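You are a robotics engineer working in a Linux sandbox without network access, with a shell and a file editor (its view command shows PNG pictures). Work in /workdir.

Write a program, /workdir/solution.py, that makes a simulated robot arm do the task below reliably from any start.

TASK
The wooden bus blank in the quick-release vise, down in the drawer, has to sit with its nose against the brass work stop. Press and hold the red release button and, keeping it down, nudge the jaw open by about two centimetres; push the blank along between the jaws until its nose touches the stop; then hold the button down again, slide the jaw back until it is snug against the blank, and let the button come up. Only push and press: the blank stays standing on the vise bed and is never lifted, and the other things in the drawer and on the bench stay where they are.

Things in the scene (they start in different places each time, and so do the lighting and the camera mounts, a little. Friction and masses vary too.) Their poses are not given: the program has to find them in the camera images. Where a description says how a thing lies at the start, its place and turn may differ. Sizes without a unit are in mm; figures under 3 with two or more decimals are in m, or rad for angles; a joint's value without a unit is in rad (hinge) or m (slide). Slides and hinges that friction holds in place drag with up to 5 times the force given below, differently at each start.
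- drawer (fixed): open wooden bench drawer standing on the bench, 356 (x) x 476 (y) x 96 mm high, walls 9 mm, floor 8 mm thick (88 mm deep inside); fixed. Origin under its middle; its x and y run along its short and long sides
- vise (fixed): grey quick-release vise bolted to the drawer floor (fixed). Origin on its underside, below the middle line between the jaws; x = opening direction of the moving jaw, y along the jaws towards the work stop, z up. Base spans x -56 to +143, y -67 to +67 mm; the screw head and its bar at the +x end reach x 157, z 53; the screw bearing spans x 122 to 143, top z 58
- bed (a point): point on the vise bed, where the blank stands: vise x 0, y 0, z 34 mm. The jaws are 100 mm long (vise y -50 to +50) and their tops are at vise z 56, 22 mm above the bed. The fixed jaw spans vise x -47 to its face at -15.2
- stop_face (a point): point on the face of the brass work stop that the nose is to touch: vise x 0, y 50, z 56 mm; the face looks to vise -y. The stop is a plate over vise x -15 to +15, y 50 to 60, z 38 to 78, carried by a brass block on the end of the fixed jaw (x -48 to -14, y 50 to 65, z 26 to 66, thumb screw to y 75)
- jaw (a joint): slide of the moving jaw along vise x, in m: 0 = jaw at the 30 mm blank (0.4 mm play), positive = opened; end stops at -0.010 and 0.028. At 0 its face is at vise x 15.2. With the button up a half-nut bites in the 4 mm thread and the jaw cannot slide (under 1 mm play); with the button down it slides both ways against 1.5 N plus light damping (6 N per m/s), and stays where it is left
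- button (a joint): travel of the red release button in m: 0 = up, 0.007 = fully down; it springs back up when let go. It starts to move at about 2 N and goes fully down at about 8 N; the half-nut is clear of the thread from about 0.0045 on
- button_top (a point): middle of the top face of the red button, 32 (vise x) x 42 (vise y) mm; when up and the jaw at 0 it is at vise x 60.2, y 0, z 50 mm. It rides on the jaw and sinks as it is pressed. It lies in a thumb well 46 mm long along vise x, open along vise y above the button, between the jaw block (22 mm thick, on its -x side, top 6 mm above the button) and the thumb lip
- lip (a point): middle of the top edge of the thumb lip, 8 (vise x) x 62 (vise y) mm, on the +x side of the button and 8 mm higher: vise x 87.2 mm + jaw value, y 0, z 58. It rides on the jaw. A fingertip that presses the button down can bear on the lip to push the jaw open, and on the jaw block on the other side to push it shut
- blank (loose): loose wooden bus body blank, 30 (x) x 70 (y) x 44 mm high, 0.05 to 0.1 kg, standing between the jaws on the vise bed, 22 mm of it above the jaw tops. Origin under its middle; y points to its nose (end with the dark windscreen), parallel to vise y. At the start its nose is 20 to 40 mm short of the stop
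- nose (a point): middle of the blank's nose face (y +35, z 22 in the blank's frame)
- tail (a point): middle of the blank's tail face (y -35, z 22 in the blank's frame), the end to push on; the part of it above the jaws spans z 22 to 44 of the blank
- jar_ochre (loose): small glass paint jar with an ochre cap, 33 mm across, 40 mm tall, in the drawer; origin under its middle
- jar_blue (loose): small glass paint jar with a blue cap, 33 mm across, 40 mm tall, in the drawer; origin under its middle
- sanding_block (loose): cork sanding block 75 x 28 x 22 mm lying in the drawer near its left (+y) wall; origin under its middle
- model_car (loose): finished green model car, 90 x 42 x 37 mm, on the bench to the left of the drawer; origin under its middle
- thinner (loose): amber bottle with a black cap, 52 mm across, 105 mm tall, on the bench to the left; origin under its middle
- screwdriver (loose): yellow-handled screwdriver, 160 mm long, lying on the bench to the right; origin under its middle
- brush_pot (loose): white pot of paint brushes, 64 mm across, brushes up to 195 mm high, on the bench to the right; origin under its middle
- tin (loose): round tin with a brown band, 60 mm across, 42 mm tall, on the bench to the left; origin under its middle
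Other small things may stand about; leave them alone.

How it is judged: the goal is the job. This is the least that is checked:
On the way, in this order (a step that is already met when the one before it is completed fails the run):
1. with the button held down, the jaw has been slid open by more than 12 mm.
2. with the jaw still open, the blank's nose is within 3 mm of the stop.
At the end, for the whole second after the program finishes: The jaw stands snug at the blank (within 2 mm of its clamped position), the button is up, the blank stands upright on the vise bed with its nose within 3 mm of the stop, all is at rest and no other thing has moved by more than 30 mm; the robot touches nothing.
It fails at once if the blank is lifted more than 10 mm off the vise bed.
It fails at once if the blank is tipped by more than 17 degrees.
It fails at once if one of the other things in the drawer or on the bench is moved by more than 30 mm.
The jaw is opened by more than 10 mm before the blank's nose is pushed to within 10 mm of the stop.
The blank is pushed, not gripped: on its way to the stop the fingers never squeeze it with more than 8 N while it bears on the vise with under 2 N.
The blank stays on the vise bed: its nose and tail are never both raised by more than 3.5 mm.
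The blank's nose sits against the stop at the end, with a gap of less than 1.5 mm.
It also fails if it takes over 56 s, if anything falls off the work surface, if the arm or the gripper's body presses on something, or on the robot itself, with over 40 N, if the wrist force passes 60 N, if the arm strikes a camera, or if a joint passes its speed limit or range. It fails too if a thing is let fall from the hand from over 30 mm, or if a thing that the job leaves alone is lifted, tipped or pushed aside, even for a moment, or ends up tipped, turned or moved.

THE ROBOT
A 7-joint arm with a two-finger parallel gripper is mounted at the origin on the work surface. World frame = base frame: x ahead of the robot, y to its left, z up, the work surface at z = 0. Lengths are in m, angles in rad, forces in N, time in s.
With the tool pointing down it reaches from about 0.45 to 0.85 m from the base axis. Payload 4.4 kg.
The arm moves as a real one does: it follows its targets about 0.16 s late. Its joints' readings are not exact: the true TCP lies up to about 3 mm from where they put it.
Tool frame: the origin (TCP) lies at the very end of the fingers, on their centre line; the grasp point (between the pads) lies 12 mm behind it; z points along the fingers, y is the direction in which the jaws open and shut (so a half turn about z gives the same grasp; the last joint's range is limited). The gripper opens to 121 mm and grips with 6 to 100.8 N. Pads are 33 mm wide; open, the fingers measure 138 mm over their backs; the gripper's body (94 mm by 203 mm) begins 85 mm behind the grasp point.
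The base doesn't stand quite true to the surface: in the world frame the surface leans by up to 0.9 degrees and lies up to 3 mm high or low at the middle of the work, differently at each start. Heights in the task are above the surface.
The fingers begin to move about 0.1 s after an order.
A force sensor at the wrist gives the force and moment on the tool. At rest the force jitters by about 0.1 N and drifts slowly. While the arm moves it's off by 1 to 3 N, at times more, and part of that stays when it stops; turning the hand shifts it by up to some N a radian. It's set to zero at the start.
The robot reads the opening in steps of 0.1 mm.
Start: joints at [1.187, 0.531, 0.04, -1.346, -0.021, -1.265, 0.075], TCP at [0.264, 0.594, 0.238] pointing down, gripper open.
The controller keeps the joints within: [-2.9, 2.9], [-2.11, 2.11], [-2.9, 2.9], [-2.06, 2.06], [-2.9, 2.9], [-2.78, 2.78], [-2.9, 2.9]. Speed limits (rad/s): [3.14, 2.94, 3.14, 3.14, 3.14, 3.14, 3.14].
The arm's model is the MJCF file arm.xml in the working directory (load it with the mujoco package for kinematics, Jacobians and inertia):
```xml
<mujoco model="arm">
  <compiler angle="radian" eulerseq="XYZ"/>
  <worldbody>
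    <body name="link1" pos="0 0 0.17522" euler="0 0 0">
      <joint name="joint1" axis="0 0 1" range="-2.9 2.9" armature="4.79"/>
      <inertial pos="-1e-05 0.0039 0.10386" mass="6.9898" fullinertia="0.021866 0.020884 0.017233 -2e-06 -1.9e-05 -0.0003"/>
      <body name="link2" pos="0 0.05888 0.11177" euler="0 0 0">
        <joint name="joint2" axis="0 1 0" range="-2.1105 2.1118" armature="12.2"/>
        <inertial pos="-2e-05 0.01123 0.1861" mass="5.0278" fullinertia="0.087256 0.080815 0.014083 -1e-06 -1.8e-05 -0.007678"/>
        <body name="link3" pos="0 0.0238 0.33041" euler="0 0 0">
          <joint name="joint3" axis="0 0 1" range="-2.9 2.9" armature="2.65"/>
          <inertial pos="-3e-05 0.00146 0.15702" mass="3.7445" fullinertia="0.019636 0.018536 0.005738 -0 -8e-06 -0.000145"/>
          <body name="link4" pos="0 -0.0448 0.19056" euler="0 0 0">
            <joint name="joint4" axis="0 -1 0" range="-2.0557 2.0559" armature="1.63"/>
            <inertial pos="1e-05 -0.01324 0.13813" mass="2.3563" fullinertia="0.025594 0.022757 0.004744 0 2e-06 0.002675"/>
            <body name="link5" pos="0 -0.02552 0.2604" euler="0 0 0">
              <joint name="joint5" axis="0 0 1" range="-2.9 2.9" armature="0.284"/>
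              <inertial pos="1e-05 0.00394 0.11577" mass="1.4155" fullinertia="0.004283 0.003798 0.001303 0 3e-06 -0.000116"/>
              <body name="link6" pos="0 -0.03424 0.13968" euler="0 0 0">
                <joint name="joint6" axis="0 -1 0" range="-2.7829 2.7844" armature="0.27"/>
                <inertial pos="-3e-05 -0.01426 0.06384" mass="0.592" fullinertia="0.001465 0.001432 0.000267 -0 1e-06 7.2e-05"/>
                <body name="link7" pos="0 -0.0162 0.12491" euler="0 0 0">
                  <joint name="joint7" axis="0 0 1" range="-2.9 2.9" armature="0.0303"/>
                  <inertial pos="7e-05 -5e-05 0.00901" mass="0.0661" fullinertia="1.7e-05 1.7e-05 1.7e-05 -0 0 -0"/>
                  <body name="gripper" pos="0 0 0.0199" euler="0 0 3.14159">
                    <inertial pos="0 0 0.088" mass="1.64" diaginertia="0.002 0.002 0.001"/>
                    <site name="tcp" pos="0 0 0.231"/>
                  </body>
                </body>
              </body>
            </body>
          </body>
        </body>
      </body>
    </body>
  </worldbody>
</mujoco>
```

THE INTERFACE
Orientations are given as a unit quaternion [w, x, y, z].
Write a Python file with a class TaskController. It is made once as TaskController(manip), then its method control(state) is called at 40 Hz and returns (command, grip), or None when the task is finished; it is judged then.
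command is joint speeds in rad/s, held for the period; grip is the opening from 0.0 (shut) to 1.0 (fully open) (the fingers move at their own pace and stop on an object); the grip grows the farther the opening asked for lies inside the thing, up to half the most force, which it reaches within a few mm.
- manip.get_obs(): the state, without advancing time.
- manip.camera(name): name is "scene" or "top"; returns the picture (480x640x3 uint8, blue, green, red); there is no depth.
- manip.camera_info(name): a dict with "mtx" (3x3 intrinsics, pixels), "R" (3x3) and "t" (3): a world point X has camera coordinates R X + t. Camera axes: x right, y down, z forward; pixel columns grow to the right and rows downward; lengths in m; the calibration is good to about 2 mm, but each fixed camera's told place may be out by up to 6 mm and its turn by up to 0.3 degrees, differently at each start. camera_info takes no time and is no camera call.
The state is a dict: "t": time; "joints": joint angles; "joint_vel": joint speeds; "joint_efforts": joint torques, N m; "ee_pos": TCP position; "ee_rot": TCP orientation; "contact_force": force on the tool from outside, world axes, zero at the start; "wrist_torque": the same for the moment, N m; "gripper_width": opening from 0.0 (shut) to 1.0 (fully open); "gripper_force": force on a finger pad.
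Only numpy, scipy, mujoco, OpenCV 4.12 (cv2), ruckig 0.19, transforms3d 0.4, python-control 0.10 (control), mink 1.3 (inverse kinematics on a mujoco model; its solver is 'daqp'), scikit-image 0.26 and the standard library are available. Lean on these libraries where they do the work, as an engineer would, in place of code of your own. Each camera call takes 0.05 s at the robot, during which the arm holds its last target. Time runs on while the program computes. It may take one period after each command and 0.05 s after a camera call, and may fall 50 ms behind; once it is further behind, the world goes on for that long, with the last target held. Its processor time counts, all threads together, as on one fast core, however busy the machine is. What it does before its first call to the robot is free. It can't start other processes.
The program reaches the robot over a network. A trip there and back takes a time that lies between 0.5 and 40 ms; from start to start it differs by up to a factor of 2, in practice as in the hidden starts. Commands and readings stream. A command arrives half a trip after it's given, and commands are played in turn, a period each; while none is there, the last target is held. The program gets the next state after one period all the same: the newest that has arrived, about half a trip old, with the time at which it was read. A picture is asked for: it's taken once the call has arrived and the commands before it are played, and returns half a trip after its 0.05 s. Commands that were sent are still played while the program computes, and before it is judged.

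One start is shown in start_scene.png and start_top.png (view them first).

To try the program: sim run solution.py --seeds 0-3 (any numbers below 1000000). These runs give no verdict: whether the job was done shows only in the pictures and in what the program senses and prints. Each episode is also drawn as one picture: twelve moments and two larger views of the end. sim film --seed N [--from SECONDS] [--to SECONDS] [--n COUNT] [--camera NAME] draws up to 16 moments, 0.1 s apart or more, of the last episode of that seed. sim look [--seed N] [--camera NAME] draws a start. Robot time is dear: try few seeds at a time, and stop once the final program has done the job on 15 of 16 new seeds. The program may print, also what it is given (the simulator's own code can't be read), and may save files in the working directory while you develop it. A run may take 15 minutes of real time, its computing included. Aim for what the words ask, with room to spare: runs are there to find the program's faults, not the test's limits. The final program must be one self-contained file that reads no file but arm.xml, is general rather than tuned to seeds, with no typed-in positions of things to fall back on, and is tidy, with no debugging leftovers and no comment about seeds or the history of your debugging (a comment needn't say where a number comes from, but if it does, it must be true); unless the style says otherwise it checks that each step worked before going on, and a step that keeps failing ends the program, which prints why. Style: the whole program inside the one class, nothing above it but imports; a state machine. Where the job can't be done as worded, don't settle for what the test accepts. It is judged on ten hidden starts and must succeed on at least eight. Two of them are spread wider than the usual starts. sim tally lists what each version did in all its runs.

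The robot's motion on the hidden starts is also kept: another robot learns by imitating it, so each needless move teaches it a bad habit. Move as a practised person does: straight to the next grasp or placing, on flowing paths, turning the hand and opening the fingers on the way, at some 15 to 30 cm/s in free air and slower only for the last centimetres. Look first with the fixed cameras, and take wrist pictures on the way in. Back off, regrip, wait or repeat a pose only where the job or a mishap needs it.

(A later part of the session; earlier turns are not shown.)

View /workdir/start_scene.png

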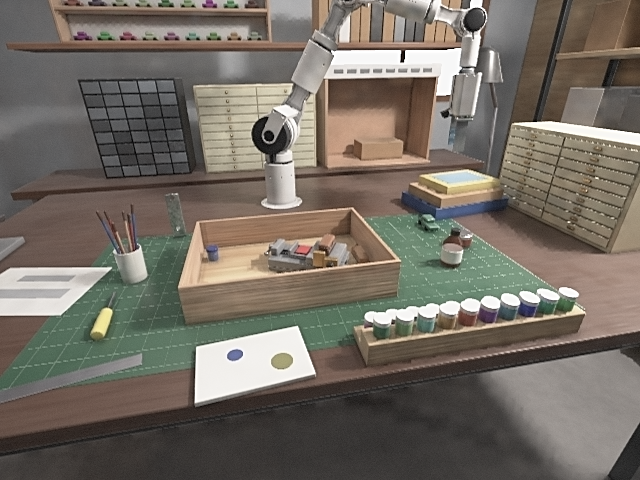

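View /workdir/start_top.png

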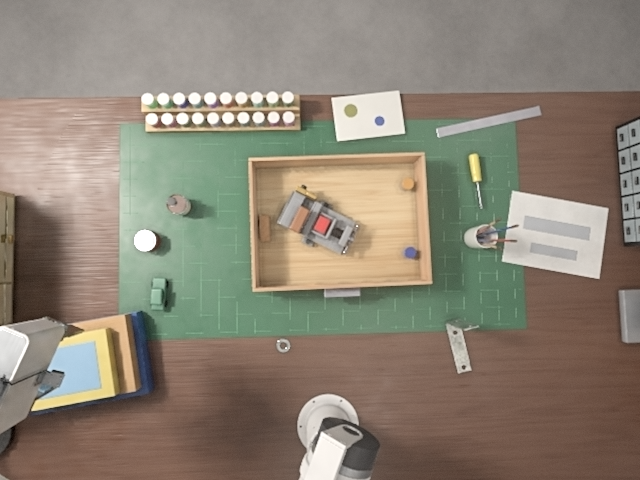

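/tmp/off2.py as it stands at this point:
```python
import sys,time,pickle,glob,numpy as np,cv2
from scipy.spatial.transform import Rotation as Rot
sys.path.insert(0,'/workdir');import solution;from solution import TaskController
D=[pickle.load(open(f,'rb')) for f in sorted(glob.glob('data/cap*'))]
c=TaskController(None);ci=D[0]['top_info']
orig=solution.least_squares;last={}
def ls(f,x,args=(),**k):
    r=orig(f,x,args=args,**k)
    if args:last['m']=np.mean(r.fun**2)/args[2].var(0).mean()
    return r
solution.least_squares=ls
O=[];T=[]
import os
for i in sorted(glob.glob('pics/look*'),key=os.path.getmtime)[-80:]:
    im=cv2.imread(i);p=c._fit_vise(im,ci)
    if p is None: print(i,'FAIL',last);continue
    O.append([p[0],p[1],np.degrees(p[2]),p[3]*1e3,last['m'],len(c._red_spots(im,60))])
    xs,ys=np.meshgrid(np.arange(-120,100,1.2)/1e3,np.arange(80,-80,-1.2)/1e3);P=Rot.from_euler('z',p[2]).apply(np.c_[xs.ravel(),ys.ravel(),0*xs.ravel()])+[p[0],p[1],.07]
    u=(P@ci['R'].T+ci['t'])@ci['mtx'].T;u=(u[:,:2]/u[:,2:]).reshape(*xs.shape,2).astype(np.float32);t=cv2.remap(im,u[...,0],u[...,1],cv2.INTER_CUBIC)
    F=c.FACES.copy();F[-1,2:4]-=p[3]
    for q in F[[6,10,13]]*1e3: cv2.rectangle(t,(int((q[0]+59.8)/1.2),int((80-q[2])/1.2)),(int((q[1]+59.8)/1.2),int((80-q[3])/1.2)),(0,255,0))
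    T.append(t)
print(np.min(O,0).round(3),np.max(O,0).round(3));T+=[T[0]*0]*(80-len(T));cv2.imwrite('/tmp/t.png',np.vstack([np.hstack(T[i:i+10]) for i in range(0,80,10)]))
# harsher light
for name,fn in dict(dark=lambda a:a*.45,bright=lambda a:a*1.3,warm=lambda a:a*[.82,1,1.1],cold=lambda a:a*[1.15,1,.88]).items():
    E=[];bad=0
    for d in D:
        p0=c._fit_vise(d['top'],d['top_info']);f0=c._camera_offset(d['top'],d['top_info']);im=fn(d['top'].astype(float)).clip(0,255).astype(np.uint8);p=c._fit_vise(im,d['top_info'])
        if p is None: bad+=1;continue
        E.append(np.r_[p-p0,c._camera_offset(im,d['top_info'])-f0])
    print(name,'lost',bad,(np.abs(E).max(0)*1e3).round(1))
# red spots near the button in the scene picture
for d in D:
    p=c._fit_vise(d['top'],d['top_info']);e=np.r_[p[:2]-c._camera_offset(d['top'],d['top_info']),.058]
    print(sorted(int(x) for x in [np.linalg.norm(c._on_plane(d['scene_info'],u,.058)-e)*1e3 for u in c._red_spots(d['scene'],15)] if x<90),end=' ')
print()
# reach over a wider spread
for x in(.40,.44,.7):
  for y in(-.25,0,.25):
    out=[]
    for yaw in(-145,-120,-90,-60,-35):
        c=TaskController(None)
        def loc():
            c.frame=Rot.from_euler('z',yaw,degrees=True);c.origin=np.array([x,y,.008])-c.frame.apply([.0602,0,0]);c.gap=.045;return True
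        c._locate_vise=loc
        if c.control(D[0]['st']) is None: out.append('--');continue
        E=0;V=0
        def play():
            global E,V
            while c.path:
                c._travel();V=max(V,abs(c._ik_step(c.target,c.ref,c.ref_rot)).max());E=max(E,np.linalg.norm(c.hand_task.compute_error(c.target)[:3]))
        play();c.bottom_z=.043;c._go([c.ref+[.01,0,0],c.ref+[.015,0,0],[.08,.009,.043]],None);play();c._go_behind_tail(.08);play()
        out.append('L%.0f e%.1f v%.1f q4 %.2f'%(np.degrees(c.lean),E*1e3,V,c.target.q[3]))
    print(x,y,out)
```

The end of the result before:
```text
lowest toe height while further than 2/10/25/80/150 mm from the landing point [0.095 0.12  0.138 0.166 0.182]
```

```bash
cd /workdir; sim run solution.py --seeds 1004-1009 | grep -v drawn; sim run solution.py --seeds 1010-1015 | grep -v drawn; sim tally; python - <<'E'
import cv2,glob,numpy as np
T=[]
for s in range(1000,1016):
    im=cv2.imread(glob.glob(f'pics/film_*_{s}.png')[0])[675:,600:]
    f=im.astype(float)+8;r=((f[...,2]-2*f[...,1]+f[...,0])/f.sum(-1)>.12);r[:190]=0;r[290:]=0;r[:,:150]=0;r[:,380:]=0
    n,l,st,ce=cv2.connectedComponentsWithStats(r.astype(np.uint8));u,v=ce[1+st[1:,4].argmax()].astype(int)
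    t=cv2.resize(im[v-32:v+22,u-40:u+56],None,fx=5,fy=5,interpolation=cv2.INTER_CUBIC);cv2.putText(t,str(s),(5,20),0,.7,(255,255,255),2);T.append(t)
cv2.imwrite('/tmp/t.png',np.vstack([np.hstack(T[i:i+4]) for i in range(0,16,4)]))
E
```

View /tmp/t.png

```text
seed 1004: ran (14.26 s, 0.2 s of it while the program computed)
  peaks (forces smoothed over 0.04 s; joint_speed as a share of its limit): {'wrist_N': 23.2, 'joint_speed': 0.16}
  printed:
    The jaw is open by 19.2 mm.
    The stop holds the blank, 0.1 mm from where it was seen.
    The jaw slid back 20.4 mm and bears 6 N.
    Done: the jaw is back, 0.1 mm from where it started.
seed 1005: ran (13.92 s, 0.19 s of it while the program computed)
  peaks (forces smoothed over 0.04 s; joint_speed as a share of its limit): {'wrist_N': 23.75, 'joint_speed': 0.17}
  printed:
    The jaw is open by 18.7 mm.
    The stop holds the blank, 1.2 mm from where it was seen.
    The jaw slid back 20.1 mm and bears 10 N.
    Done: the jaw is back, 0.0 mm from where it started.
seed 1006: ran (14.07 s, 0.21 s of it while the program computed)
  peaks (forces smoothed over 0.04 s; joint_speed as a share of its limit): {'wrist_N': 22.99, 'joint_speed': 0.16}
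  printed:
    The jaw is open by 20.2 mm.
    The stop holds the blank, 5.1 mm from where it was seen.
    The jaw slid back 20.4 mm and bears 6 N.
    Done: the jaw is back, 0.1 mm from where it started.
seed 1007: ran (14.06 s, 0.17 s of it while the program computed)
  peaks (forces smoothed over 0.04 s; joint_speed as a share of its limit): {'wrist_N': 25.27, 'joint_speed': 0.19}
  printed:
    The jaw is open by 19.1 mm.
    The stop holds the blank, 0.2 mm from where it was seen.
    The jaw slid back 19.8 mm and bears 12 N.
    Done: the jaw is back, 1.0 mm from where it started.
seed 1008: ran (13.62 s, 0.17 s of it while the program computed)
  peaks (forces smoothed over 0.04 s; joint_speed as a share of its limit): {'wrist_N': 26.69, 'joint_speed': 0.18}
  printed:
    The jaw is open by 20.4 mm.
    The stop holds the blank, 1.1 mm from where it was seen.
    The jaw slid back 20.3 mm and bears 8 N.
    Done: the jaw is back, 0.2 mm from where it started.
seed 1009: ran (13.99 s, 0.21 s of it while the program computed)
  peaks (forces smoothed over 0.04 s; joint_speed as a share of its limit): {'wrist_N': 25.19, 'joint_speed': 0.16}
  printed:
    The jaw is open by 20.8 mm.
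    The stop holds the blank, 3.3 mm from where it was seen.
    The jaw slid back 20.0 mm and bears 11 N.
    Done: the jaw is back, 0.5 mm from where it started.
6 run
seed 1010: ran (14.09 s, 0.19 s of it while the program computed)
  peaks (forces smoothed over 0.04 s; joint_speed as a share of its limit): {'wrist_N': 22.95, 'joint_speed': 0.17}
  printed:
    The jaw is open by 19.3 mm.
    The stop holds the blank, 1.4 mm from where it was seen.
    The jaw slid back 20.2 mm and bears 8 N.
    Done: the jaw is back, 0.0 mm from where it started.
seed 1011: ran (13.94 s, 0.21 s of it while the program computed)
  peaks (forces smoothed over 0.04 s; joint_speed as a share of its limit): {'wrist_N': 22.31, 'joint_speed': 0.17}
  printed:
    The jaw is open by 18.1 mm.
    The stop holds the blank, 1.2 mm from where it was seen.
    The jaw slid back 20.2 mm and bears 6 N.
    Done: the jaw is back, 1.4 mm from where it started.
seed 1012: ran (13.42 s, 0.19 s of it while the program computed)
  peaks (forces smoothed over 0.04 s; joint_speed as a share of its limit): {'wrist_N': 25.33, 'joint_speed': 0.19}
  printed:
    The jaw is open by 21.7 mm.
    The stop holds the blank, 2.1 mm from where it was seen.
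    The jaw slid back 20.2 mm and bears 8 N.
    Done: the jaw is back, 1.7 mm from where it started.
seed 1013: ran (14.57 s, 0.18 s of it while the program computed)
  peaks (forces smoothed over 0.04 s; joint_speed as a share of its limit): {'wrist_N': 24.31, 'joint_speed': 0.18}
  printed:
    The jaw is open by 18.1 mm.
    The stop holds the blank, 3.0 mm from where it was seen.
    The jaw slid back 19.9 mm and bears 12 N.
    Done: the jaw is back, 0.9 mm from where it started.
seed 1014: ran (13.8 s, 0.17 s of it while the program computed)
  peaks (forces smoothed over 0.04 s; joint_speed as a share of its limit): {'wrist_N': 22.47, 'joint_speed': 0.16}
  printed:
    The jaw is open by 18.3 mm.
    The stop holds the blank, 1.6 mm from where it was seen.
    The jaw slid back 20.2 mm and bears 7 N.
    Done: the jaw is back, 1.5 mm from where it started.
seed 1015: ran (13.67 s, 0.17 s of it while the program computed)
  peaks (forces smoothed over 0.04 s; joint_speed as a share of its limit): {'wrist_N': 24.39, 'joint_speed': 0.16}
  printed:
    The jaw is open by 19.4 mm.
    The stop holds the blank, 3.9 mm from where it was seen.
    The jaw slid back 20.2 mm and bears 10 N.
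    Done: the jaw is back, 0.4 mm from where it started.
6 run
version 1, capture.py: 2 runs, on seeds 0-1; peak wrist force 0 N, highest fall 0 mm, largest shift of a thing to be left alone 0 mm
version 2, capture.py: 22 runs, on seeds 2-23; peak wrist force 0 N, highest fall 0 mm, largest shift of a thing to be left alone 0 mm
version 3, probe.py: 1 runs, on seeds 19; peak wrist force 33 N, highest fall 0 mm, largest shift of a thing to be left alone 0 mm
version 4, dev.py: 2 runs, on seeds 6,21; peak wrist force 28 N, highest fall 0 mm, largest shift of a thing to be left alone 0 mm
version 5, dev.py: 3 runs, on seeds 8,11,20; peak wrist force 27 N, highest fall 0 mm, largest shift of a thing to be left alone 0 mm
version 6, dev.py: 3 runs, on seeds 30-32; peak wrist force 26 N, highest fall 0 mm, largest shift of a thing to be left alone 0 mm
version 7, dev.py: 1 runs, on seeds 6; peak wrist force 23 N, highest fall 0 mm, largest shift of a thing to be left alone 0 mm
version 8, dev.py: 1 runs, on seeds 33; peak wrist force 37 N, highest fall 0 mm, largest shift of a thing to be left alone 0 mm
version 9, solution.py as it stands: 16 runs, on seeds 1000-1015; peak wrist force 27 N, highest fall 0 mm, largest shift of a thing to be left alone 0 mm
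```

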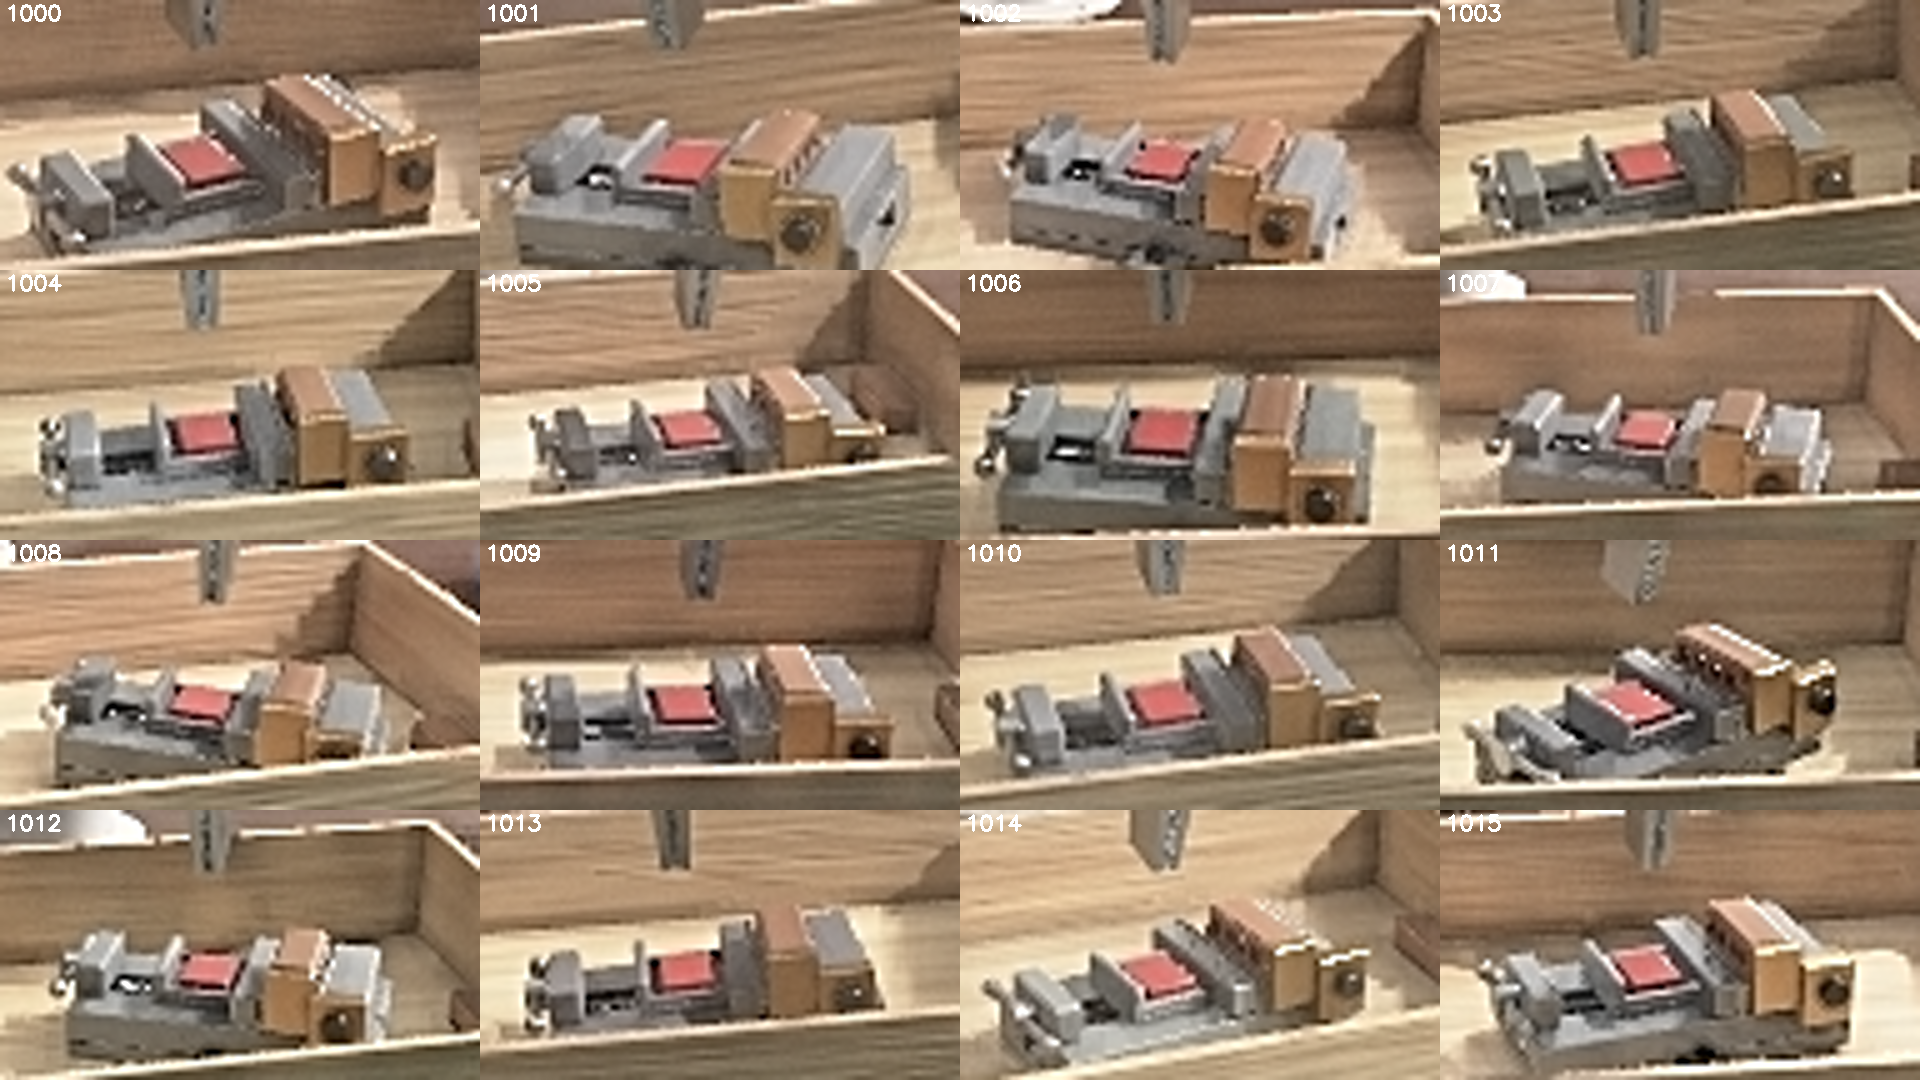

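```bash
cd /workdir; rm -rf capture.py probe.py dev.py mkdev.py data __pycache__; ls; sim tally | tail -1
```

```text
arm.xml
pics
solution.py
start_scene.png
start_top.png
version 9, solution.py as it stands: 16 runs, on seeds 1000-1015; peak wrist force 27 N, highest fall 0 mm, largest shift of a thing to be left alone 0 mm
```

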